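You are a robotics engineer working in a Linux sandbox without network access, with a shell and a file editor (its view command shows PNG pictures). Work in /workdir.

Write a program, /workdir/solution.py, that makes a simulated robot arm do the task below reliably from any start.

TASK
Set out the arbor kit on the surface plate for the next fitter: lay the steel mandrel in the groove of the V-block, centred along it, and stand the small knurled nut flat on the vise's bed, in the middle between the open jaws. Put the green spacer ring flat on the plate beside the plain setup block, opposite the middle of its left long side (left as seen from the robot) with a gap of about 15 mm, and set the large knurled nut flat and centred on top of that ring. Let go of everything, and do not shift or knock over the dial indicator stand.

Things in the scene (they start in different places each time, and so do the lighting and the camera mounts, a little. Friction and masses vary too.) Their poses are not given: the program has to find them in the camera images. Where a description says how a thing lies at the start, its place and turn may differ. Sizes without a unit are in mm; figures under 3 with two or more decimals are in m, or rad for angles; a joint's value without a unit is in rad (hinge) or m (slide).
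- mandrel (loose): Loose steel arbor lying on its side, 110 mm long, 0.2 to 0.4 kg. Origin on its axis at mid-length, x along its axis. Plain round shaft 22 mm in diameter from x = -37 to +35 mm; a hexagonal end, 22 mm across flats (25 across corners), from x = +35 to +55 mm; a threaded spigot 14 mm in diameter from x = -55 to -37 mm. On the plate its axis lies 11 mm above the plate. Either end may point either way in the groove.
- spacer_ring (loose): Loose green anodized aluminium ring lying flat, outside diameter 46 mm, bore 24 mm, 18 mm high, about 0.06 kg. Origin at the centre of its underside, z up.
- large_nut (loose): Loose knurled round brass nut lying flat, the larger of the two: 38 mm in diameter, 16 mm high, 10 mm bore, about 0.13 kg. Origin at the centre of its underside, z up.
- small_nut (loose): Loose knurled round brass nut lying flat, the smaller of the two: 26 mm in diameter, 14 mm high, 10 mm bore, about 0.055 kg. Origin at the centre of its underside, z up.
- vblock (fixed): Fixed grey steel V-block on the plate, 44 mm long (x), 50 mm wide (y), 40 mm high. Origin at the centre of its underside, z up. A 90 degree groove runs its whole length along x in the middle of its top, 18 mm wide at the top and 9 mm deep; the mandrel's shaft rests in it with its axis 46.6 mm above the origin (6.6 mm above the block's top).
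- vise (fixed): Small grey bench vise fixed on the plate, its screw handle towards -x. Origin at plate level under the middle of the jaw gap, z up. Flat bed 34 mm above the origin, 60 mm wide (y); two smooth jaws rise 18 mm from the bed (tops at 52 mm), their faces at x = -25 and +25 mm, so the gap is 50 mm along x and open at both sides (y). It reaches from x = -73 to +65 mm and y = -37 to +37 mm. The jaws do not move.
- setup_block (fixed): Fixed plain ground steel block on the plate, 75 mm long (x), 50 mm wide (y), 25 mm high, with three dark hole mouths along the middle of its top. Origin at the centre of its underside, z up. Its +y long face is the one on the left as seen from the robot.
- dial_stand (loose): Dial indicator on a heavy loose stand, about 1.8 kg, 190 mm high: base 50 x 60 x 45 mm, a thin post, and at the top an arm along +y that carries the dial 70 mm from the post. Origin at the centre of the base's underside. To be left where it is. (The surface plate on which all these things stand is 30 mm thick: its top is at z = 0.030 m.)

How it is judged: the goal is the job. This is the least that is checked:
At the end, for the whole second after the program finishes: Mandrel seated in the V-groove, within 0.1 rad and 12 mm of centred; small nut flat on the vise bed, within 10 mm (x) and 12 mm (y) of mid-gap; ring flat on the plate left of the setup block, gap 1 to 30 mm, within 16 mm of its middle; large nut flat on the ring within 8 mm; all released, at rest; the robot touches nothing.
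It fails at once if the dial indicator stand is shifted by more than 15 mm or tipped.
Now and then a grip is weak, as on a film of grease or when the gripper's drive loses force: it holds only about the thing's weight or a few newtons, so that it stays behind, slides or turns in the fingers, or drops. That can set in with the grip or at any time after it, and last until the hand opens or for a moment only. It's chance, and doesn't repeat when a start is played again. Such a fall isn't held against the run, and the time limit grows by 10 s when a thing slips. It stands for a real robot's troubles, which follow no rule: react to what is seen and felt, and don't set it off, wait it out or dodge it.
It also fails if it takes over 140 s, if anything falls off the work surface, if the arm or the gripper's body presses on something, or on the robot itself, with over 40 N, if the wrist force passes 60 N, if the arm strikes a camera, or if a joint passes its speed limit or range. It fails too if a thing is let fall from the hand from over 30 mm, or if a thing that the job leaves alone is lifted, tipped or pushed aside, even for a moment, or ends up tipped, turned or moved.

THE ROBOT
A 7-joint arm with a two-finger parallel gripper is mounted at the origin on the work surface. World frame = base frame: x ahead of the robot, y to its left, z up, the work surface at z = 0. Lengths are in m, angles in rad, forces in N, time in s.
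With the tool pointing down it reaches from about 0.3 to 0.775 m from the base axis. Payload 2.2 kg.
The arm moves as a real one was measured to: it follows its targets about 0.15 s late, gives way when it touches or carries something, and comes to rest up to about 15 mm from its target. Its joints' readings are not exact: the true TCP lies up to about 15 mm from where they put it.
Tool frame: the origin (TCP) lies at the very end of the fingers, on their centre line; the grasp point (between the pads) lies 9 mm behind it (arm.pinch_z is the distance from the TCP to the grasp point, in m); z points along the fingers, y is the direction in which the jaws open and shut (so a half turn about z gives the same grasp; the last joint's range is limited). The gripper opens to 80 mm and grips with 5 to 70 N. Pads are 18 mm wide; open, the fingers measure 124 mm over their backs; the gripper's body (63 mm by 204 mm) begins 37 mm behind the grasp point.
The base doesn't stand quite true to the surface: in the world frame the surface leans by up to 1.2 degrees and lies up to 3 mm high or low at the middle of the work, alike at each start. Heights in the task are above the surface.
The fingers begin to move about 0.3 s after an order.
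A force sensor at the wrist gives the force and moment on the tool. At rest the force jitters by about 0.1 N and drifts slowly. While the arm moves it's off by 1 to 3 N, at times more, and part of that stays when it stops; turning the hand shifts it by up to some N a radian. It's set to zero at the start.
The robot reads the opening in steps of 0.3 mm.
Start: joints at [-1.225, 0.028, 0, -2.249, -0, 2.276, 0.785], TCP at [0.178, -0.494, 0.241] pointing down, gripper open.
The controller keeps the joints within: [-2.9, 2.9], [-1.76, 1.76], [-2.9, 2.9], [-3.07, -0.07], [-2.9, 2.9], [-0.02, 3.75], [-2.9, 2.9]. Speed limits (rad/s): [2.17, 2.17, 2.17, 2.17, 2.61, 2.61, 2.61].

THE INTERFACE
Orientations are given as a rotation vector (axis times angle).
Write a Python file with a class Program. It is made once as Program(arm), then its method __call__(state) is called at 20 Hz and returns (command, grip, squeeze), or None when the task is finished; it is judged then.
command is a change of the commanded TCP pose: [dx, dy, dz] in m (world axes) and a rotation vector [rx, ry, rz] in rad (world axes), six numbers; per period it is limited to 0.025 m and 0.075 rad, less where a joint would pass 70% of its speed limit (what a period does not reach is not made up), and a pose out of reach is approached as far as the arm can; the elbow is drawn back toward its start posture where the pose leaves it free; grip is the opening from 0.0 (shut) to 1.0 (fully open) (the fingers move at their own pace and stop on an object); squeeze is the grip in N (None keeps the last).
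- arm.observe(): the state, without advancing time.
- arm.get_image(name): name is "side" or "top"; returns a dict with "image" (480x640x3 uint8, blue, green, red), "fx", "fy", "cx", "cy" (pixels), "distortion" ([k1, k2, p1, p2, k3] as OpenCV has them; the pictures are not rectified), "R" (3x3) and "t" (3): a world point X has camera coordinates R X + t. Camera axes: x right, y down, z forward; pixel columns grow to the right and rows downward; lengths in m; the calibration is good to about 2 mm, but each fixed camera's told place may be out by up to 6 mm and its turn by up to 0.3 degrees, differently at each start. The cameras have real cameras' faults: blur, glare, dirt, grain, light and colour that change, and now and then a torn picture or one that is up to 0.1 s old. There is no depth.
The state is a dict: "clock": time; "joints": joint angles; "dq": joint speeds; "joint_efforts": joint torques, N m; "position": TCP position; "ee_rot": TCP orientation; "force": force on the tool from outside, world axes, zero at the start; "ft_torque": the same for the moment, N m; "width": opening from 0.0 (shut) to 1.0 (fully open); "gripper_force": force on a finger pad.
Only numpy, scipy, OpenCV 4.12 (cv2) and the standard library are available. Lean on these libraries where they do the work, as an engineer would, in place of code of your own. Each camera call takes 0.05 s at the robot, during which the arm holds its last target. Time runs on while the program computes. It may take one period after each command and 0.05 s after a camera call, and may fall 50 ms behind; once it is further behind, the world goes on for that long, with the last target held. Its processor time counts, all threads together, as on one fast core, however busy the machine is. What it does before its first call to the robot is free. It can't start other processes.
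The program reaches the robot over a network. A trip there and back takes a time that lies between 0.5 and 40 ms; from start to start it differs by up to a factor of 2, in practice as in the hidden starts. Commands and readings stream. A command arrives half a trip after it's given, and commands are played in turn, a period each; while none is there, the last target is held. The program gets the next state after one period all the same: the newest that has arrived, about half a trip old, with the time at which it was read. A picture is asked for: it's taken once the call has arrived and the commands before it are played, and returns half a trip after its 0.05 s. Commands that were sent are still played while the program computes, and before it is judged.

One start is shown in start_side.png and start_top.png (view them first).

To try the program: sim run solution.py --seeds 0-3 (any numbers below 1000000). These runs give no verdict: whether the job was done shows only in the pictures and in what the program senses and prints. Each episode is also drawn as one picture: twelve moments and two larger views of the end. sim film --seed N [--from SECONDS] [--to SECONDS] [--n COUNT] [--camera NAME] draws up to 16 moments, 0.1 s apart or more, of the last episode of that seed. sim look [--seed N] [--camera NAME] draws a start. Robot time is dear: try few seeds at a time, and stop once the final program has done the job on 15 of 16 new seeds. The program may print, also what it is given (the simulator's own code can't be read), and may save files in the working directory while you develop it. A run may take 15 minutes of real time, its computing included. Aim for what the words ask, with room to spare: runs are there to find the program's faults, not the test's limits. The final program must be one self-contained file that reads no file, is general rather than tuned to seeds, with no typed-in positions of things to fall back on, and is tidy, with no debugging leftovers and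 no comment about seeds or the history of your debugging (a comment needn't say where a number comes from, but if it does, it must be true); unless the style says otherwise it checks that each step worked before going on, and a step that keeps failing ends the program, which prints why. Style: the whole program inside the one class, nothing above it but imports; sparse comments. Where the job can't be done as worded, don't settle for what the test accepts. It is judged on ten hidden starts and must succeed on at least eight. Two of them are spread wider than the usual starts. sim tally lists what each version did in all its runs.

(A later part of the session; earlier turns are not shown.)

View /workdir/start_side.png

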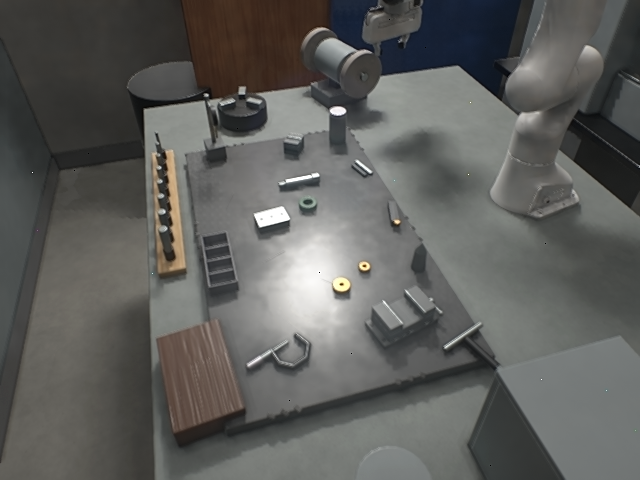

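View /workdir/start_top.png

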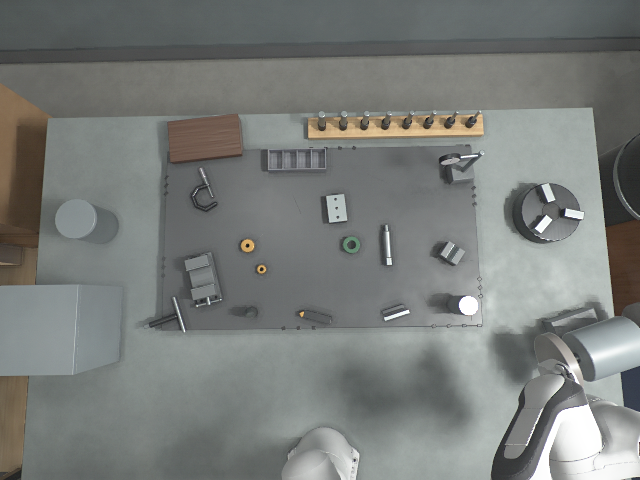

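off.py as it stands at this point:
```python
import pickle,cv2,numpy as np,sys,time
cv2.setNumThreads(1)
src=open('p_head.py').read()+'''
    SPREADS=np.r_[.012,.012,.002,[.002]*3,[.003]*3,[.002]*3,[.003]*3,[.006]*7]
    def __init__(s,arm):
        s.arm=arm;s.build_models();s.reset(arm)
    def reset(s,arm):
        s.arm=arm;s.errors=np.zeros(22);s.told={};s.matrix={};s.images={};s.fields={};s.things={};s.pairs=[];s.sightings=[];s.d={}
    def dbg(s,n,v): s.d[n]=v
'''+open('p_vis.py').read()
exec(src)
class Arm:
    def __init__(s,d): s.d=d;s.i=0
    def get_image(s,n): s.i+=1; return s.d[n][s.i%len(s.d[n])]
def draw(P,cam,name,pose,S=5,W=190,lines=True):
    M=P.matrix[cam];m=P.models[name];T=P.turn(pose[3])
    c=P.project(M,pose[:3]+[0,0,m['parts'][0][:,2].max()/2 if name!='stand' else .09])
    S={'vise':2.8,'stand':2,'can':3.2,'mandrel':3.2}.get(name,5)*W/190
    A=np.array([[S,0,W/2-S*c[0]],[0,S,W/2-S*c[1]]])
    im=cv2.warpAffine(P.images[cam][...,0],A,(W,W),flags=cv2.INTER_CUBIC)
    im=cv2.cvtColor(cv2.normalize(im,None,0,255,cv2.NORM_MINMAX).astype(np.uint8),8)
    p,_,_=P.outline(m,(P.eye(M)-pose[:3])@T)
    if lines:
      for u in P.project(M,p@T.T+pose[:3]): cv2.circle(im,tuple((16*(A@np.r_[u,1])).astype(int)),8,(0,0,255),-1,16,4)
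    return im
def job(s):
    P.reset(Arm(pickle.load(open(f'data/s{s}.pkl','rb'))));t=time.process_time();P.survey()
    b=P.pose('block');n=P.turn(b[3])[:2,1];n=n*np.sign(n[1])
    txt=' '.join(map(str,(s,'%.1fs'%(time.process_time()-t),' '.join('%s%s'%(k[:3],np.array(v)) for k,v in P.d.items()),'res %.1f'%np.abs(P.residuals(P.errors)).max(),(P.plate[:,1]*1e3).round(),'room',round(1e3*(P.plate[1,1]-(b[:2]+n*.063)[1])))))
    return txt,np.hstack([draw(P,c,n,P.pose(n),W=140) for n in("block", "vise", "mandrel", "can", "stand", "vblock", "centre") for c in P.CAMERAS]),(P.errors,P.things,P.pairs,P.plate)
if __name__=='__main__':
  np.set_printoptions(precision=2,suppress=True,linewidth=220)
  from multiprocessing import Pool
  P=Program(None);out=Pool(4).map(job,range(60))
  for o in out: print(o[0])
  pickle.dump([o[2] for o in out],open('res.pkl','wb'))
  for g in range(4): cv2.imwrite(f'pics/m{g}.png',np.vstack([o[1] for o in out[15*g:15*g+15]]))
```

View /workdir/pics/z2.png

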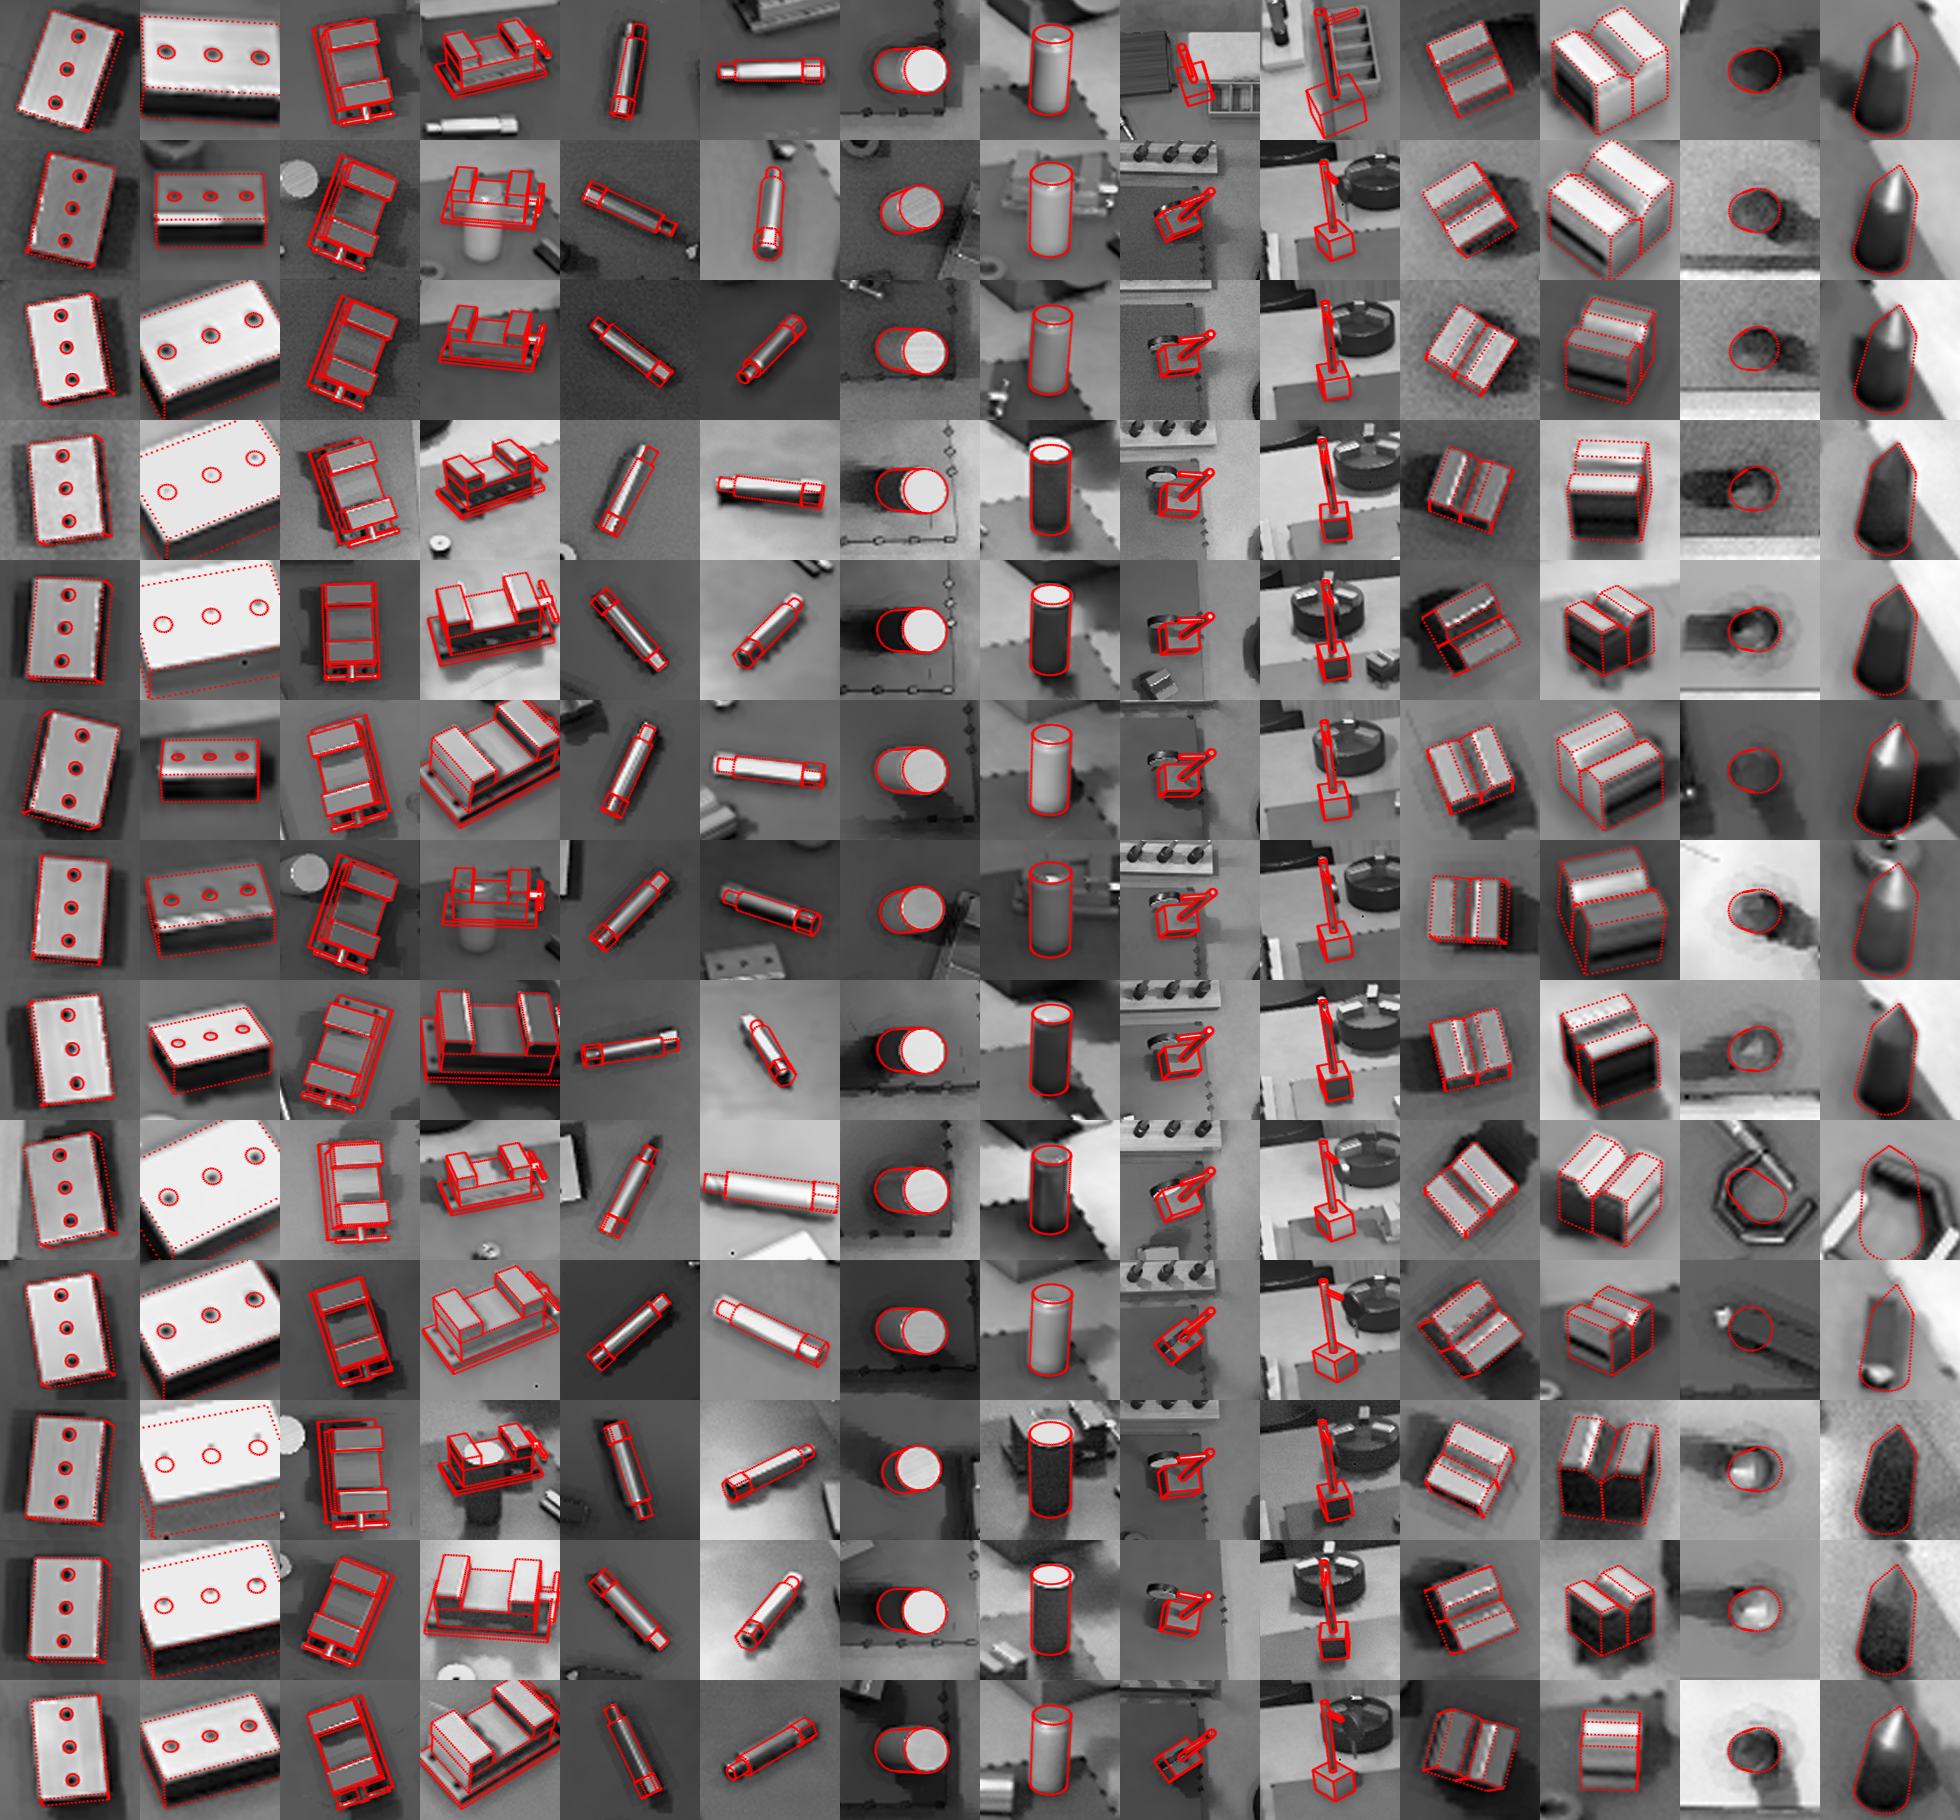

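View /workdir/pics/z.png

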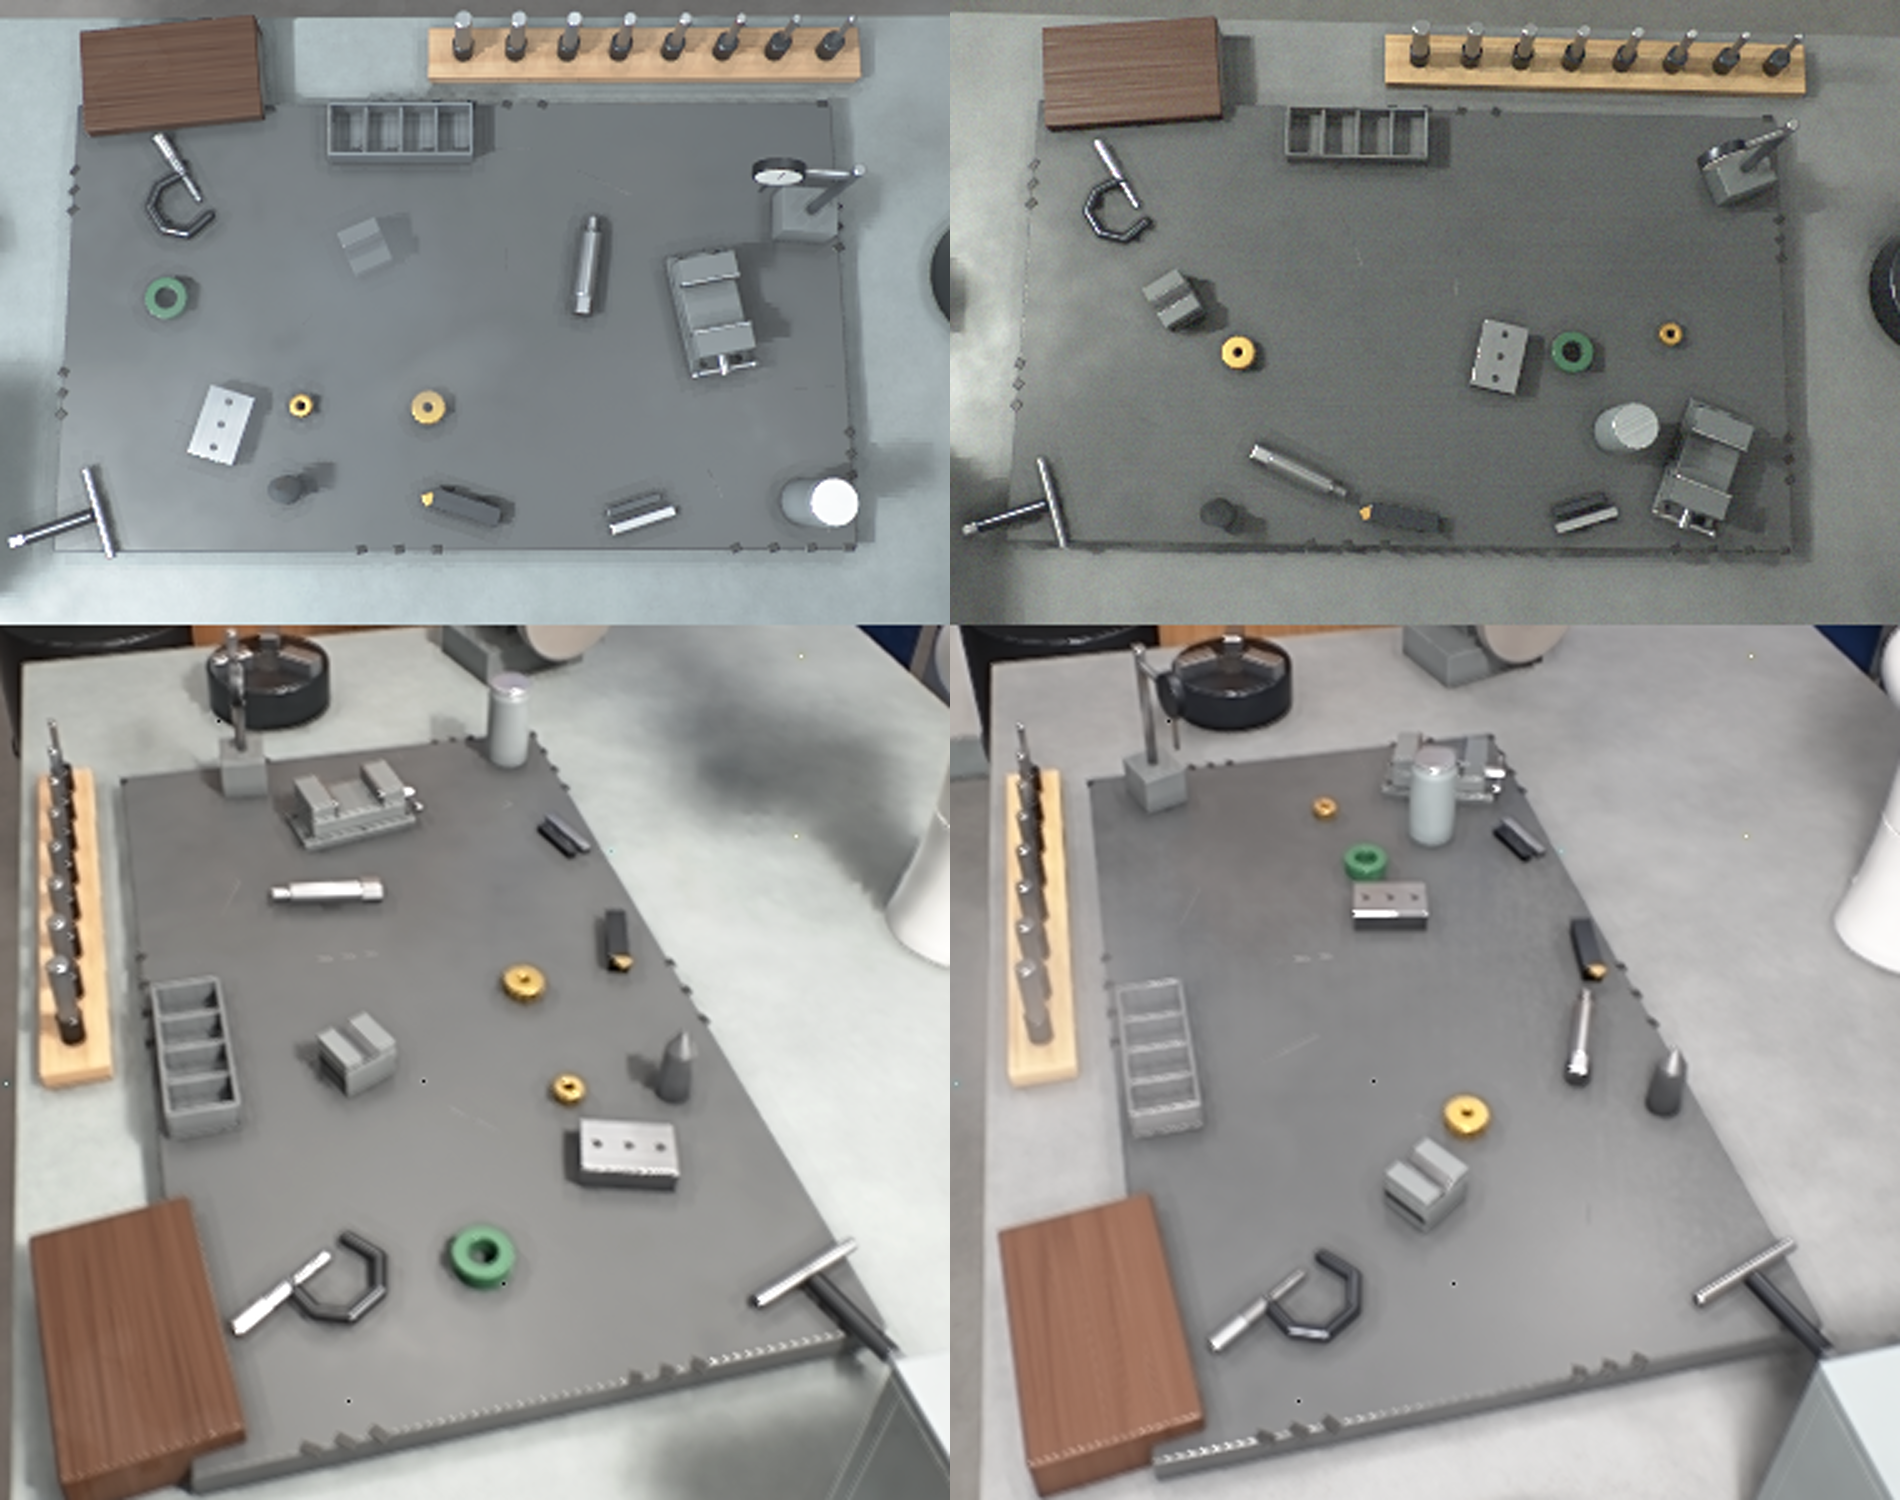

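```bash
cd /workdir; cat > p_mot.py <<'E'
    # ---------------------------------------------------------------- clearance

    def map_clutter(self):
        """Distance to anything on the plate that has no model; shadows count too."""
        view = cv2.GaussianBlur(self.plan_view("top", 0.008), (0, 0), 0.8)
        plate = cv2.medianBlur(view[..., 0].clip(1, 255).astype(np.uint8), 41)
        tint = np.abs(view[..., 1] - np.median(view[self.on_plate(0)][:, 1]))
        odd = (np.abs(view[..., 0] - plate) > 6 + 0.12 * plate) | (tint > 15)
        odd &= cv2.dilate(self.footprints(skip=()), np.ones((3, 3), np.uint8)) == 0
        odd = cv2.morphologyEx(odd.astype(np.uint8), cv2.MORPH_OPEN, np.ones((2, 2), np.uint8))
        self.clutter = self.distances(odd)

    def distances(self, mask):
        return self.CELL * (cv2.distanceTransform(1 - mask, cv2.DIST_L2, 5) - 0.5).clip(0, 400)

    def draw_part(self, mask, points):
        cells = 16 * (points[:, :2] - self.CORNER) / self.CELL
        cv2.fillConvexPoly(mask, cv2.convexHull(cells[:, ::-1].round().astype(np.int32)), 1, shift=4)

    def map_obstacles(self, skip):
        """Distance maps of the known things, one for each height."""
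        masks = {}
        for name in self.things.keys() - set(skip):
            pose = self.pose(name)
            for part in self.models[name]["parts"] + ([self.DIAL] if name == "stand" else []):
                part = part @ self.turn(pose[3]).T + pose[:3]
                top = round(part[:, 2].max(), 3)
                self.draw_part(masks.setdefault(top, np.zeros(self.GRID, np.uint8)), part)
        self.obstacles = [(top, self.distances(mask)) for top, mask in masks.items()]

    def lookup(self, distances, points):
        cells = ((points[..., 1::-1] - self.CORNER[::-1]) / self.CELL).astype(np.float32)
        return cv2.remap(distances, cells, None, cv2.INTER_LINEAR, borderMode=cv2.BORDER_REPLICATE)

    @staticmethod
    def attitude(poses):
        """Hand poses are x, y, z, yaw, pitch, roll, with the fingers down at zero."""
        return Rotation.from_euler("ZYX", np.asarray(poses)[..., 3:] + (0, 0, np.pi))

    def placed(self, poses, slabs):
        """Points of rectangles (x, y0, y1, z), mirrored in x and y, for each hand pose."""
        points = np.array([(x, side * y, z) for half, y0, y1, z in slabs for side in (-1, 1)
                           for x in np.linspace(-half, half, int(half / 0.005) + 2)
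                           for y in np.linspace(y0, y1, int((y1 - y0) / 0.01) + 2)])
        return points @ self.attitude(poses).as_matrix().transpose(0, 2, 1) + poses[:, None, :3]

    def clearance(self, points):
        return np.min([np.hypot(self.lookup(distances, points), (points[..., 2] - top).clip(0))
                       for top, distances in self.obstacles], (0, 2))

    @staticmethod
    def fingers(opening):
        half = opening / 2
        return [(0.01, half, half + 0.014, 0), (0.011, half, half + 0.022, -0.022)]

    def crowding(self, poses, opening):
        """For each pose: a cost for being near things, and the least room that the hand has."""
        fingers, body = self.placed(poses, self.fingers(opening)), self.placed(poses, self.BODY)
        rooms = self.clearance(fingers), self.clearance(body)
        cost = (4 * (1 - rooms[0] / 0.012).clip(0) ** 2 + 6 * (1 - rooms[1] / 0.02).clip(0) ** 2
                + 10 * (np.minimum(*rooms) < 0.002))
        for points, top, weight in ((fingers, 0.02, 3), (body, 0.05, 0.2)):
            gap = np.hypot(self.lookup(self.clutter, points), (points[..., 2] - top).clip(0))
            cost += weight * ((1 - gap / 0.015).clip(0) ** 2).mean(1) ** 0.5
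        wrist = np.pi / 4 + np.arctan2(poses[:, 1], poses[:, 0]) - poses[:, 3]
        return cost + 100 * (np.abs(wrist) - 2.5).clip(0), np.minimum(*rooms)

    # ---------------------------------------------------------------- motion

    def hand(self):
        return self.hand_poses(self.state["joints"], self.errors)[0]

    def opening(self):
        return 0.08 * self.state["width"]

    def step(self, target, trimmed=(1, 1, 1)):
        """One period towards target, trimming away the arm's own following error."""
        self.target = np.array(target, float)
        self.trail = self.trail[1:] + [self.target]
        hand, due = self.hand(), self.trail[2]
        turned = self.attitude(due) * Rotation.from_matrix(hand[:3, :3]).inv()
        self.lag = np.r_[due[:3] - hand[:3, 3], turned.as_rotvec()]
        swept = np.ptp(self.trail, axis=0)
        if swept[:2].max() < 0.015 and swept[3:].max() < 0.06:
            gain = 0.14 * np.r_[trimmed, 0.7, 0.7, 0.7] * (1, 1, swept[2] < 0.004, 1, 1, 1)
            self.trim += gain * self.lag.clip(-self.TRIM_STEP, self.TRIM_STEP)
        position = self.target[:3] + self.trim[:3]
        attitude = Rotation.from_rotvec(self.trim[3:]) * self.attitude(self.target)
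        shift, twist = position - self.sent[0], (attitude * self.sent[1].inv()).as_rotvec()
        shift /= max(1, np.linalg.norm(shift) / 0.025)
        twist /= max(1, np.linalg.norm(twist) / 0.075)
        self.sent = self.sent[0] + shift, Rotation.from_rotvec(twist) * self.sent[1]
        yield np.r_[shift, twist], self.grip / 0.08, self.SQUEEZE

    def wait(self, seconds, trimmed=(1, 1, 1)):
        for _ in range(round(20 * seconds)):
            yield from self.step(self.target, trimmed)

    def settle(self, tolerance, seconds=1.5):
        for _ in range(round(20 * seconds)):
            yield from self.step(self.target)
            if (np.abs(self.trail[2] - self.target).max() < tolerance
                    and np.linalg.norm(self.lag[:2]) < tolerance and abs(self.lag[2]) < 3 * tolerance
                    and np.abs(self.lag[3:]).max() < 12 * tolerance):
                return

    def move(self, goal, speed=0.45):
        start = self.target
        way = np.array(goal) - start
        length = np.linalg.norm(way[:3])
        seconds = max(1.57 * length / speed, 1.57 * np.linalg.norm(way[3:]) / 1.4,
                      np.sqrt(4.9 * length / 1.3))
        for share in 0.5 - 0.5 * np.cos(np.linspace(0, np.pi, int(20 * seconds) + 2)[1:]):
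            yield from self.step(start + share * way)

    def level(self, z, pose=None):
        pose = self.target if pose is None else pose
        return np.r_[pose[:2], z, pose[3:]]

    def travel(self, goal, load=()):
        """Up, across and down to goal, no higher than needed to pass over everything."""
        path = self.target + np.linspace(0, 1, 25)[:, None] * (goal - self.target)
        slabs = self.fingers(max(self.grip, self.opening())) + self.BODY + list(load)
        points = self.placed(np.c_[path[:, :2], np.zeros(25), path[:, 3:]], slabs)
        height = max(goal[2], 0.045 - points[..., 2].min())
        for top, distances in self.obstacles:
            near = self.lookup(distances, points) < 0.03
            if near.any():
                height = max(height, top + 0.02 - points[near][:, 2].min())
        if height > self.target[2]:
            yield from self.move(self.level(height), 0.25)
        yield from self.move(self.level(height if height > self.target[2] - 0.06 else height + 0.03, goal))
        yield from self.settle(0.006)
        yield from self.move(goal, 0.2)

    def feel_down(self, expected, lowest):
        """Lowers the hand until it meets something, slowly near the expected height."""
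        rest = self.state["force"][2]
        while self.hand()[2, 3] > lowest and self.target[2] > lowest - 0.02:
            speed = np.clip(2.5 * (self.target[2] - expected), 0.02, 0.06)
            yield from self.step(self.level(self.target[2] - speed / 20), (1, 1, 0))
            if self.state["force"][2] - rest > 4:
                self.target = self.level(self.target[2] + speed / 10)
                yield from self.wait(0.1, (0, 0, 0))
                return True
        return False

E
cat > mk.py <<'E'
import sys
init='''    SPREADS=np.r_[.012,.012,.002,[.002]*3,[.003]*3,[.002]*3,[.003]*3,[.006]*7]
    BODY = [(0.032, 0, 0.102, -0.046)]
    DIAL = np.array([(x, y, 0.19) for x in (-0.015, 0.015) for y in (0.04, 0.1)])
    TRIM_STEP=np.array([.01]*3+[.05]*3); SQUEEZE=40
    def __init__(s,arm):
        s.arm=arm;s.build_models();s.errors=np.zeros(22);s.told={};s.matrix={};s.images={};s.fields={};s.things={};s.pairs=[];s.sightings=[];s.d={};s.g=None;s.grip=.08;s.log=[];s.shots=[]
    def dbg(s,n,v): s.d[n]=v
    def __call__(s,st):
        s.state=st
        if s.g is None: s.g=s.run()
        c=next(s.g,None)
        if c is None:
            import pickle
            n='%d'%abs(s.told['top'][1][0,3]*1e9); print('ID',n)
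            pickle.dump((s.log,s.shots,s.pairs,s.things,s.errors,s.told),open('/workdir/data/c%s.pkl'%n,'wb'))
        else: s.log.append(dict(st,target=s.target,lag=s.lag,trim=s.trim.copy(),hand=s.hand()))
        return c
    def shot(s,tag):
        s.shots.append(dict(tag=tag,st=s.arm.observe(),top=s.arm.get_image('top'),side=s.arm.get_image('side'),side2=s.arm.get_image('side'),st2=s.arm.observe()))
    def run(s):
        s.survey(); s.map_clutter(); s.map_obstacles(())
        print(s.arm.observe()['clock'])
        h=s.hand(); s.target=np.r_[h[:3,3],np.arctan2(h[1,0],h[0,0]),0,0]; s.trail=[s.target]*7; s.trim=np.zeros(6); s.sent=h[:3,3],Rotation.from_matrix(h[:3,:3])
        s.grip=0
        yield from s.move([.3,-.3,.22,-.3,0,0])
        for k,want in enumerate([(.47,-.25),(.65,-.1),(.45,0),(.65,.15),(.48,.28)]):
            xy=s.cells[::4,::4][s.on_plate(.06)[::4,::4]]; xy=xy[np.linalg.norm(xy-want,axis=1)<.12]
            e=s.eye(s.matrix['side'])[:2]-xy
            poses=np.c_[xy,0*xy[:,0],np.arctan2(e[:,1],e[:,0]),0*xy]
            cost,_=s.crowding(poses,.05)
            p=poses[(cost+3*np.linalg.norm(xy-want,axis=1)).argmin()]
            yield from s.travel(s.level(.045,p))
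            yield from s.settle(.0012)
            s.shot('hover')
            yield from s.feel_down(.015,-.025)
            s.shot('touch')
            yield from s.move(s.level(.05),.2)
            yield from s.wait(.5)
            s.shot('up')
        yield from s.move(s.level(.15),.2)
'''
open('ex2.py','w').write(open('p_head.py').read()+init+open('p_vis.py').read()+open('p_mot.py').read())
E
python3 mk.py; sim run ex2.py --seeds 3-6 > o.txt; cat o.txt; awk '/^seed.*:/{s=$2; sub(":","",s)} /ID/{print "mv data/c"$2".pkl data/h"s".pkl"}' o.txt | sh
cat > v3.py <<'E'
import pickle,numpy as np
np.set_printoptions(precision=1,suppress=True,linewidth=200)
log=pickle.load(open('data/h3.pkl','rb'))[0]
for l in log[:330:3]:
  print('%.2f'%l['clock'],l['target'][:3]*1e3,l['lag']*1e3,l['trim']*1e3,l['force'],'%.2f %d'%(np.abs(l['dq']).max(),np.abs(l['dq']).argmax()))
E
python3 v3.py
```

```text
seed 3: ran (33.05 s, 1.15 s of it while the program computed)
  peaks (forces smoothed over 0.04 s; joint_speed as a share of its limit): {'wrist_N': 13.11, 'joint_speed': 0.65}
  printed:
    1.925
    ID 3129485
seed 4: ran (32.98 s, 1.38 s of it while the program computed)
  peaks (forces smoothed over 0.04 s; joint_speed as a share of its limit): {'wrist_N': 12.54, 'joint_speed': 0.6}
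  printed:
    2.175
    ID 2791933
seed 5: ran (33.19 s, 1.26 s of it while the program computed)
  peaks (forces smoothed over 0.04 s; joint_speed as a share of its limit): {'wrist_N': 10.8, 'joint_speed': 0.63}
  printed:
    2.0167
    ID 1289929
seed 6: ran (33.83 s, 1.29 s of it while the program computed)
  peaks (forces smoothed over 0.04 s; joint_speed as a share of its limit): {'wrist_N': 11.77, 'joint_speed': 0.49}
  printed:
    2.125
    ID 19819610
seed 3 drawn, picture: /workdir/pics/film_65_3.png
seed 4 drawn, picture: /workdir/pics/film_65_4.png
seed 5 drawn, picture: /workdir/pics/film_65_5.png
seed 6 drawn, picture: /workdir/pics/film_65_6.png
4 run
0.00 [ 176.4 -497.8  193.4] [  0.    0.    0.  -27.8  10.2   0.2] [ 0.   0.   0.  -2.7  1.   0. ] [0. 0. 0.] 0.00 5
2.08 [ 186.5 -481.6  195.6] [  0.1   0.1   0.  -27.1   9.2  -0.9] [ 0.  -0.   0.  -8.2  3.   0.1] [-0.6 -0.   0.1] 0.09 4
2.23 [ 206.7 -449.2  200. ] [  1.1   5.8   3.  -22.8   0.7  21. ] [ 0.  -0.   0.  -8.2  3.   0.1] [-1.2 -1.5 -0. ] 0.16 3
2.38 [ 233.2 -406.9  205.6] [ -2.3  10.9   5.9 -26.9  -3.4  53.5] [ 0.  -0.   0.  -8.2  3.   0.1] [-0.9 -1.  -0. ] 0.43 6
2.52 [ 260.5 -363.1  211.5] [ -5.8  12.9   4.  -20.8  -7.3  71.3] [ 0.  -0.   0.  -8.2  3.   0.1] [-1.3 -1.1  0. ] 0.63 6
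2.67 [ 283.4 -326.5  216.4] [-6.6 11.5  0.5 -6.1 -8.1 77. ] [ 0.  -0.   0.  -8.2  3.   0.1] [ 0.8  0.7 -1.7] 0.70 6
2.83 [ 297.2 -304.4  219.4] [-6.1  8.5 -2.4  6.9  0.6 72.7] [ 0.  -0.   0.  -8.2  3.   0.1] [0.4 1.3 0.4] 0.63 6
2.98 [ 300.3 -299.9  219.9] [-4.5  6.1 -4.5 16.9 10.  57.7] [ 0.  -0.   0.  -8.2  3.   0.1] [ 0.6  0.8 -0.4] 0.43 6
3.12 [ 304.9 -298.6  218. ] [-3.1  4.1 -5.7 22.2 13.8 32.2] [ 0.  -0.   0.  -8.2  3.   0.1] [-0.3  1.1 -0.2] 0.21 6
3.27 [ 314.6 -295.7  214. ] [ 0.   4.3 -6.7 21.9 13.6 23.7] [ 0.  -0.   0.  -8.2  3.   0.1] [-0.5 -0.3 -0.4] 0.27 6
3.42 [ 328.8 -291.5  208.1] [ 4.3  2.4 -8.6 18.  12.9 36.5] [ 0.  -0.   0.  -8.2  3.   0.1] [-1.2 -0.2  0.4] 0.41 6
3.58 [ 346.7 -286.3  200.8] [ 7.5 -2.3 -9.2 11.8 12.5 51.5] [ 0.  -0.   0.  -8.2  3.   0.1] [-1.4  0.4  0.3] 0.63 6
3.73 [ 367.1 -280.3  192.4] [  8.5  -3.7 -10.5   8.6  19.3  65.7] [ 0.  -0.   0.  -8.2  3.   0.1] [-0.2  0.2  0.5] 0.85 6
3.88 [ 388.6 -273.9  183.5] [  8.9  -3.9 -11.3   2.4  24.9  76.9] [ 0.  -0.   0.  -8.2  3.   0.1] [-0.8  0.2 -0.1] 1.00 6
4.03 [ 409.9 -267.7  174.8] [  8.8  -4.3 -11.6  -5.5  28.3  84.1] [ 0.  -0.   0.  -8.2  3.   0.1] [ 0.2 -0.8 -0.1] 1.09 6
4.17 [ 429.6 -261.9  166.6] [  8.6  -4.6 -11.8 -14.2  30.   86.9] [ 0.  -0.   0.  -8.2  3.   0.1] [ 0.5  0.2 -0.5] 1.11 6
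4.33 [ 446.4 -257.   159.7] [  8.4  -4.5 -11.9 -23.3  30.2  85.7] [ 0.  -0.   0.  -8.2  3.   0.1] [ 0.4 -0.5 -1. ] 1.06 6
4.47 [ 459.2 -253.2  154.4] [  8.   -4.2 -11.6 -32.1  29.   80.4] [ 0.  -0.   0.  -8.2  3.   0.1] [-0.2  0.5  0.3] 0.93 6
4.62 [ 467.3 -250.8  151.1] [  7.3  -4.  -11.1 -39.9  27.   71.1] [ 0.  -0.   0.  -8.2  3.   0.1] [-0.8  0.1 -0. ] 0.73 6
4.78 [ 470. -250.  150.] [  6.   -3.8 -10.5 -45.4  25.7  58.1] [ 0.  -0.   0.  -8.2  3.   0.1] [-0.3 -0.2 -0.6] 0.49 6
4.92 [ 470. -250.  150.] [  4.4  -3.6  -9.6 -48.3  25.5  42. ] [  1.3  -1.   -2.7 -17.6   8.    8.9] [ 0.3 -0.1 -0.9] 0.21 6
5.08 [ 470.  -250.   142.1] [  3.2  -3.3  -8.7 -45.7  23.7  23. ] [  2.8  -2.5  -5.3 -31.5  15.3  17.4] [ 0.2 -0.6  0. ] 0.11 4
5.22 [ 470.  -250.   120.9] [  2.8  -3.2  -8.  -35.6  15.9   5.1] [  4.   -3.8  -5.3 -43.   20.7  20.8] [-0.4 -1.   0.6] 0.15 4
5.38 [ 470.  -250.    92.7] [  1.3  -2.3 -10.7 -26.    8.7 -13.5] [  4.8  -4.9  -5.3 -51.6  24.   18.6] [ 0.3 -0.   0.9] 0.31 1
5.53 [ 470.  -250.    65.9] [ -0.3  -0.8 -10.9 -20.1   1.8 -27.7] [  4.9  -5.5  -5.3 -58.   25.2  11.6] [-0.4 -0.1  0.1] 0.46 1
5.67 [ 470.  -250.    48.5] [ -1.1  -0.3  -7.6 -14.9  -3.1 -28.1] [  4.5  -5.6  -5.3 -62.9  24.7   3.1] [-0.2 -0.2 -0. ] 0.45 1
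5.83 [ 470. -250.   45.] [ -1.3  -0.9  -3.7  -9.4  -3.6 -22.1] [  4.   -5.9  -5.3 -66.2  23.6  -4. ] [ 0.  -0.2 -1.3] 0.31 5
5.97 [ 470. -250.   45.] [ -1.8  -0.8  -0.8  -3.8  -0.9 -14.8] [  3.3  -6.3  -5.4 -67.8  23.   -9.1] [-0.1  0.2 -1.1] 0.09 5
6.12 [ 470. -250.   45.] [-2.8  0.4 -1.2  0.7  2.  -8.8] [  2.3  -6.3  -5.8 -68.   23.4 -12.2] [-0.1 -0.3 -0.2] 0.04 2
6.28 [ 470. -250.   45.] [-2.6  1.2 -1.3  2.8  1.5 -5. ] [  1.1  -5.9  -6.4 -67.4  23.9 -14. ] [-0.2 -0.1 -0.2] 0.04 2
6.42 [ 470. -250.   45.] [-2.3  1.7 -1.2  4.2  0.7 -3.1] [  0.1  -5.2  -6.9 -66.3  24.2 -15. ] [-0.2 -0.2 -0.2] 0.03 2
6.58 [ 470. -250.   45.] [-2.2  1.9 -1.2  5.3  0.1 -2.5] [ -0.8  -4.5  -7.4 -64.8  24.3 -15.8] [-0.3 -0.  -0. ] 0.02 0
6.72 [ 470. -250.   45.] [-1.9  1.6 -0.9  5.8 -1.  -2.8] [ -1.7  -3.7  -7.8 -63.2  24.1 -16.6] [-0.1  0.  -0.1] 0.02 0
6.88 [ 470. -250.   45.] [-0.9  1.1 -0.1  5.4 -3.5 -3.2] [ -2.2  -3.2  -8.  -61.5  23.3 -17.5] [-0.4 -0.2 -0.3] 0.01 3
7.22 [ 470. -250.   39.] [ 0.2  0.5  0.7  5.3 -5.8 -3.6] [ -2.3  -2.9  -7.9 -60.   21.9 -18.5] [-0.2 -0.2 -0.1] 0.00 2
7.38 [ 470.  -250.    31.1] [ 0.8  0.3 -1.6  5.4 -5.6 -3.6] [ -2.1  -2.7  -7.9 -58.4  20.2 -19.6] [-0.2 -0.4  0.3] 0.06 5
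7.53 [ 470.  -250.    25.8] [ 2.9 -1.1 -5.   5.  -4.7 -4. ] [ -1.1  -3.   -7.9 -56.9  18.7 -20.7] [ 0.1 -0.2 -0.4] 0.13 5
7.67 [ 470.  -250.    22.2] [ 3.3 -1.7 -3.3  4.4 -2.7 -4.2] [  0.2  -3.7  -7.9 -55.6  17.7 -21.9] [-0.4 -0.5 -0.1] 0.13 5
7.83 [ 470.  -250.    19.2] [ 3.3 -1.9 -2.1  4.6 -0.  -3.9] [  1.7  -4.4  -7.9 -54.2  17.4 -23.1] [-0.4 -0.5 -0.2] 0.07 5
7.97 [ 470.  -250.    16.2] [ 2.7 -1.6 -3.   4.5  2.  -2. ] [  2.9  -5.2  -7.9 -52.9  17.8 -23.9] [-0.4 -0.  -0.2] 0.04 1
8.12 [ 470.  -250.    13.2] [ 1.4 -1.  -4.1  3.5  2.5  0.5] [  3.7  -5.7  -7.9 -51.7  18.5 -24. ] [-0.2 -0.4  0.2] 0.06 1
8.28 [ 470.  -250.    10.2] [ 0.4 -0.6 -4.   2.1  1.7  2.6] [  4.   -6.   -7.9 -51.   19.1 -23.4] [-0.5  0.1 -0.1] 0.07 1
8.43 [ 470.  -250.     7.2] [-0.3 -0.3 -3.6  0.9  0.8  4. ] [  4.   -6.1  -7.9 -50.6  19.5 -22.4] [-0.2 -0.6 -0.1] 0.06 1
8.57 [ 470.  -250.     4.2] [-0.6 -0.1 -3.4  0.2  0.2  5. ] [  3.7  -6.2  -7.9 -50.5  19.6 -21. ] [ 0.  -0.2 -0.2] 0.05 1
8.72 [ 470.  -250.     1.2] [-0.5 -0.2 -3.4 -0.1 -0.1  5.6] [  3.5  -6.2  -7.9 -50.5  19.6 -19.4] [-0.1 -0.1 -0.4] 0.05 1
8.88 [ 470.  -250.     1.2] [-0.3 -0.2 -3.5 -0.2 -0.2  5.9] [  3.4  -6.3  -7.9 -50.6  19.5 -17.7] [-2.8  1.   8.4] 0.06 5
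9.22 [ 470.  -250.     6.9] [-0.4 -0.2 -6.5  0.3 -0.1  6.3] [  3.3  -6.3  -8.7 -50.5  19.5 -15.9] [-5.6  2.6  8.7] 0.00 0
9.37 [ 470.  -250.    29.8] [-0.5 -0.2 -3.2  0.4  0.2  6.5] [  3.1  -6.4  -8.7 -50.4  19.5 -14. ] [-3.2  1.4  2.4] 0.01 5
9.52 [ 470.  -250.    48.5] [-5.6  2.9  9.2  6.9 13.4  8.3] [  1.7  -5.8  -8.7 -49.3  21.5 -11.8] [-0.3 -0.6 -1.2] 0.16 1
9.67 [ 470. -250.   50.] [-11.5   7.3  10.8  17.8  31.2  11.7] [ -2.3  -3.3  -8.7 -44.9  29.7  -8.7] [ 0.  -0.8  0.5] 0.35 1
9.82 [ 470. -250.   50.] [-9.   6.4  0.4 16.7 24.2 13.7] [ -6.3  -0.3  -8.6 -39.7  37.8  -4.8] [ 0.3 -0.4  1.3] 0.18 1
9.97 [ 470. -250.   50.] [-2.   1.4  1.8 10.2 11.7 12.1] [ -8.1   1.   -8.4 -36.   42.4  -1.1] [-0.5 -0.5 -0.6] 0.09 3
10.12 [ 471.4 -249.2   50. ] [ 1.4 -1.   4.6  6.2  4.6 11.1] [ -7.8   0.8  -6.7 -33.9  44.2   2.3] [-0.6  0.1 -0.5] 0.02 6
10.47 [ 491.1 -237.1   49.4] [ 1.6 -1.2  3.   4.5  3.6  7.7] [ -7.4   0.5  -5.8 -33.   44.9   3.9] [-0.6 -0.4 -0.4] 0.01 0
10.62 [ 529.2 -213.8   48.4] [7.9 0.9 0.3 5.6 6.5 3.9] [ -7.4   0.5  -5.8 -33.   44.9   3.9] [-2.  -2.3 -1.6] 0.18 0
10.77 [ 575.6 -185.4   47.1] [ 13.8  -0.6  -9.3   3.5  16.  -14.3] [ -7.4   0.5  -5.8 -33.   44.9   3.9] [-2.  -0.9 -0.9] 0.52 3
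10.92 [ 617.9 -159.6   45.9] [ 15.3  -5.6 -15.7  -2.5  23.5 -19. ] [ -7.4   0.5  -5.8 -33.   44.9   3.9] [-0.7 -1.   0.5] 0.84 3
11.07 [ 644.6 -143.3   45.2] [ 15.2  -8.3 -15.6 -10.2  24.9 -18.1] [ -7.4   0.5  -5.8 -33.   44.9   3.9] [ 0.3  1.1 -0.6] 0.94 3
11.22 [ 650. -140.   45.] [ 12.7  -8.4 -12.3 -15.1  21.3 -18.3] [ -7.4   0.5  -5.8 -33.   44.9   3.9] [0.7 0.8 0.8] 0.74 3
11.37 [ 650. -140.   45.] [  7.3  -8.1  -8.2 -17.7  15.1 -20.9] [ -5.   -1.8  -8.3 -36.4  48.1  -0.1] [ 1.1  0.9 -0.1] 0.27 3
11.52 [ 650. -140.   45.] [  4.8  -5.   -5.9 -17.    9.3 -17.5] [ -2.9  -4.4 -11.  -41.6  51.4  -5.8] [-0.3  0.  -0.3] 0.08 3
11.67 [ 650. -140.   45.] [  3.7  -1.1  -4.8 -14.7   5.5 -12.9] [ -1.1  -5.4 -13.2 -46.1  53.3  -9.9] [-0.2 -0.4 -0.2] 0.08 3
11.82 [ 650. -140.   45.] [  2.    0.7  -2.3 -13.8   3.3 -11. ] [ -0.   -5.3 -14.5 -50.3  54.5 -13.3] [-0.5 -0.4 -0.6] 0.08 3
11.97 [ 650. -140.   45.] [  0.3   0.7   0.3 -11.1   1.7  -9. ] [  0.3  -4.9 -14.7 -53.8  55.2 -16.2] [-0.2 -0.1 -0.5] 0.05 3
12.32 [ 650. -140.   36.] [-1.5 -0.2  1.  -4.4 -0.  -5. ] [ -0.1  -5.  -14.7 -55.7  55.3 -18. ] [-0.2 -0.1 -0.1] 0.01 2
12.47 [ 650.  -140.    29.1] [-0.3  0.  -1.8 -4.2 -4.9 -3.6] [ -0.5  -5.  -14.7 -56.9  54.6 -19.2] [-0.3 -0.3  0.1] 0.07 1
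12.62 [ 650.  -140.    24.4] [  3.   -0.5  -0.6  -4.9 -18.4  -2.4] [  0.3  -5.1 -14.7 -58.3  50.5 -20. ] [-0.1 -0.2 -0.4] 0.10 1
12.77 [ 650.  -140.    21.2] [  3.8  -0.8   0.5  -4.2 -26.   -1.7] [  1.9  -5.4 -14.7 -59.6  43.4 -20.6] [-0.3 -0.3 -0.5] 0.07 1
12.92 [ 650.  -140.    18.2] [  2.8  -0.5  -0.4  -2.5 -27.1  -1.3] [  3.2  -5.7 -14.7 -60.5  35.5 -21. ] [ 0.2  0.  -0.3] 0.04 1
13.07 [ 650.  -140.    15.2] [  1.4  -0.1  -1.2  -0.4 -22.   -1.2] [  4.   -5.8 -14.7 -60.9  28.4 -21.4] [-0.2 -0.2 -0.1] 0.09 5
13.22 [ 650.  -140.    12.2] [  0.3   0.2  -0.9   1.4 -15.4  -1.4] [  4.3  -5.8 -14.7 -60.6  23.2 -21.8] [-0.5 -0.3 -0.1] 0.09 5
13.37 [ 650.  -140.     9.2] [-0.5  0.3 -0.6  2.8 -9.8 -1.6] [  4.2  -5.6 -14.7 -59.9  19.8 -22.2] [-0.1 -0.4  0.2] 0.07 5
13.52 [ 650.  -140.     6.2] [-1.   0.4 -0.7  3.8 -6.  -1.8] [  3.8  -5.5 -14.7 -58.9  17.7 -22.7] [-0.2 -0.4 -0.4] 0.06 5
13.67 [ 650.  -140.     9.8] [-1.1  0.4 -2.8  4.2 -5.  -1.9] [  3.7  -5.4 -15.1 -57.7  16.3 -23.3] [-4.5  0.9  6.4] 0.00 0
14.01 [ 650.  -140.    29.1] [-1.1  0.4 -1.8  3.8 -4.9 -1.1] [  3.2  -5.3 -15.1 -56.5  14.8 -23.6] [-4.3  0.8  5.5] 0.01 4
14.16 [ 650.  -140.    48.4] [-3.8  1.1  7.7  4.7  2.8  0.2] [  2.2  -5.  -15.1 -55.3  14.5 -23.7] [-1.2  0.  -1.4] 0.08 1
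14.31 [ 650. -140.   50.] [-11.5   3.2  11.2   9.4  30.5   2.9] [ -1.3  -4.  -15.1 -53.1  20.5 -23.1] [ 0.6  0.2 -0.1] 0.25 1
14.46 [ 650. -140.   50.] [-11.9   3.2   1.5   9.4  35.1   5.5] [ -5.5  -2.5 -14.9 -50.2  31.1 -21.7] [0.2 0.1 1.3] 0.13 1
14.61 [ 650. -140.   50.] [-5.6  1.1  4.   6.1 22.7  5.3] [ -8.7  -1.7 -13.9 -48.1  39.1 -20.1] [-0.3 -0.5 -0.3] 0.09 3
14.76 [ 650.  -140.    51.5] [-1.9  0.1  7.2  4.3 14.1  5. ] [ -9.9  -1.6 -11.2 -46.7  43.9 -18.7] [-0.4  0.2 -0.6] 0.03 5
15.11 [ 650.  -140.    66.5] [-0.   0.   2.4  3.1  7.8  6.4] [-10.   -1.6 -11.2 -45.7  46.3 -16.8] [-0.3 -0.1 -0.4] 0.03 5
15.26 [ 648.8 -139.    72. ] [-0.1  0.4  6.9  3.6  7.   6.8] [-10.   -1.5 -11.2 -44.8  48.4 -14.9] [-0.8 -0.1 -1.4] 0.15 1
15.41 [ 631.7 -124.9   72. ] [-0.1  0.7  2.4  3.7  5.4  8.3] [-10.1  -1.3 -11.2 -44.   49.7 -13.4] [0.5 0.1 0.7] 0.17 5
15.56 [597.2 -96.4  72. ] [-2.7  2.6 -0.1 -2.3 -6.7 -5.9] [-10.1  -1.3 -11.2 -44.   49.7 -13.4] [ 1.3 -1.5  0.4] 0.40 3
15.71 [551.4 -58.5  72. ] [ -7.    3.    6.9  -9.7 -41.4 -23.6] [-10.1  -1.3 -11.2 -44.   49.7 -13.4] [ 2.  -1.4 -0.4] 0.87 3
15.86 [502.6 -18.2  72. ] [-12.7  -0.1   9.   -9.8 -55.1 -34.8] [-10.1  -1.3 -11.2 -44.   49.7 -13.4] [ 0.3 -0.9 -1.2] 1.26 3
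16.01 [459.7  17.2  72. ] [-11.4  -3.1   7.3  -6.4 -60.9 -39.3] [-10.1  -1.3 -11.2 -44.   49.7 -13.4] [-0.3 -0.7 -0.4] 1.33 3
16.16 [430.4  41.4  72. ] [ -5.1  -4.6   4.7  -2.5 -60.2 -37.2] [-10.1  -1.3 -11.2 -44.   49.7 -13.4] [-0.8  0.9 -0.7] 1.10 3
16.31 [420.  50.  72.] [  1.7  -5.3   1.8   0.2 -53.7 -30.5] [-10.1  -1.3 -11.2 -44.   49.7 -13.4] [-1.3  0.5  0.6] 0.71 3
16.46 [420.  50.  72.] [  7.   -4.4  -1.5   2.  -43.9 -19.6] [ -9.1  -1.9 -11.4 -43.8  45.4 -15.3] [-1.9  0.7 -0.2] 0.28 3
16.61 [420.  50.  72.] [  9.3  -3.5  -4.3   1.8 -34.9  -8.5] [ -5.2  -3.5 -12.8 -43.2  34.3 -18.7] [-0.7 -0.   0.3] 0.05 5
16.76 [420.  50.  72.] [  6.5  -1.8  -5.2  -0.1 -23.3  -1.5] [ -2.1  -4.5 -14.9 -43.1  26.3 -19.8] [-0.  -0.3 -0.2] 0.08 5
16.91 [420.   50.   66.9] [  3.8  -0.2  -5.2  -1.8 -12.5   3. ] [ -0.2  -4.8 -16.4 -43.4  21.6 -19.2] [-0.3  0.2 -0. ] 0.10 5
17.06 [420.   50.   50.1] [ 2.2  0.5 -3.7 -1.8 -5.4  4.1] [  0.9  -4.7 -16.4 -44.   19.4 -18.1] [-0.2  0.2  0.7] 0.15 5
17.21 [420.  50.  45.] [ 1.6  0.8 -8.4 -0.4 -1.2  3.9] [  1.7  -4.4 -16.4 -44.3  18.8 -16.9] [ 0.3 -0.3  0.5] 0.32 5
17.36 [420.  50.  45.] [ 2.7  0.8 -3.  -0.6 -1.5  3.5] [  2.6  -4.  -16.4 -44.4  18.4 -15.9] [-0.4 -0.7 -1.2] 0.25 1
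17.51 [420.  50.  45.] [ 1.1  0.4  1.9 -1.5 -0.2  2.7] [  3.4  -3.8 -15.9 -44.8  18.1 -15. ] [-0.3 -0.2 -1.1] 0.05 3
17.85 [420.  50.  36.] [-2.7  0.1 -0.1 -2.3  6.4  2.8] [  2.6  -3.7 -15.9 -45.4  19.5 -14.2] [-0.2 -0.  -0.1] 0.00 4
18.00 [420.   50.   29.1] [-1.9  0.3 -4.6 -0.9  3.5  1.4] [  1.7  -3.7 -15.9 -45.9  21.1 -13.6] [ 0.1 -0.2  0.4] 0.08 1
18.15 [420.   50.   24.4] [-0.   0.3 -5.5  0.4 -1.3  0.5] [  1.4  -3.5 -15.9 -45.8  21.1 -13.4] [ 0.1 -0.9  0. ] 0.16 1
18.30 [420.   50.   21.2] [ 1.4 -0.  -3.   0.2 -2.7  0.1] [  1.8  -3.5 -15.9 -45.7  20.3 -13.3] [ 0.   0.4 -0.2] 0.12 5
18.45 [420.   50.   18.2] [ 1.5 -0.2 -2.2 -0.2 -1.4 -0.1] [  2.5  -3.6 -15.9 -45.8  19.8 -13.4] [-0.3  0.  -0.3] 0.06 1
18.60 [420.   50.   15.2] [ 0.5 -0.3 -3.2 -0.2  0.2 -0.1] [  2.8  -3.7 -15.9 -45.9  19.7 -13.4] [-0.   0.1 -0.1] 0.05 1
18.75 [420.   50.   12.2] [ 0.  -0.2 -3.7 -0.1  0.7  0. ] [  2.9  -3.8 -15.9 -45.9  19.8 -13.4] [-0.4 -0.  -0.3] 0.07 1
18.90 [420.   50.    9.2] [-0.1 -0.2 -3.6 -0.   0.4  0. ] [  2.9  -3.9 -15.9 -45.9  20.  -13.4] [-0.1 -0.1 -0.1] 0.07 1
19.05 [420.   50.    6.2] [-0.2 -0.2 -3.4  0.1  0.1 -0.1] [  2.8  -3.9 -15.9 -45.9  20.  -13.4] [-0.2 -0.  -0.2] 0.07 1
19.20 [420.   50.    3.2] [-0.2 -0.2 -3.4  0.3 -0.1 -0.3] [  2.7  -4.  -15.9 -45.8  20.  -13.5] [-0.1 -0.3 -0.3] 0.06 1
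19.35 [420.   50.    0.2] [-0.2 -0.2 -3.4  0.4 -0.1 -0.4] [  2.6  -4.1 -15.9 -45.7  20.  -13.6] [-0.4 -0.4  0.1] 0.06 1
19.50 [420.   50.    0.2] [-0.3 -0.2 -3.9  0.5  0.4 -0.5] [  2.6  -4.1 -15.9 -45.6  20.  -13.8] [-7.5 -0.9 12.8] 0.02 5
19.85 [420.  50.   6.] [-0.3 -0.2 -6.9  1.5  0.6 -0.5] [  2.5  -4.2 -16.7 -45.3  20.2 -13.9] [-6.9 -0.9 11. ] 0.00 2
```

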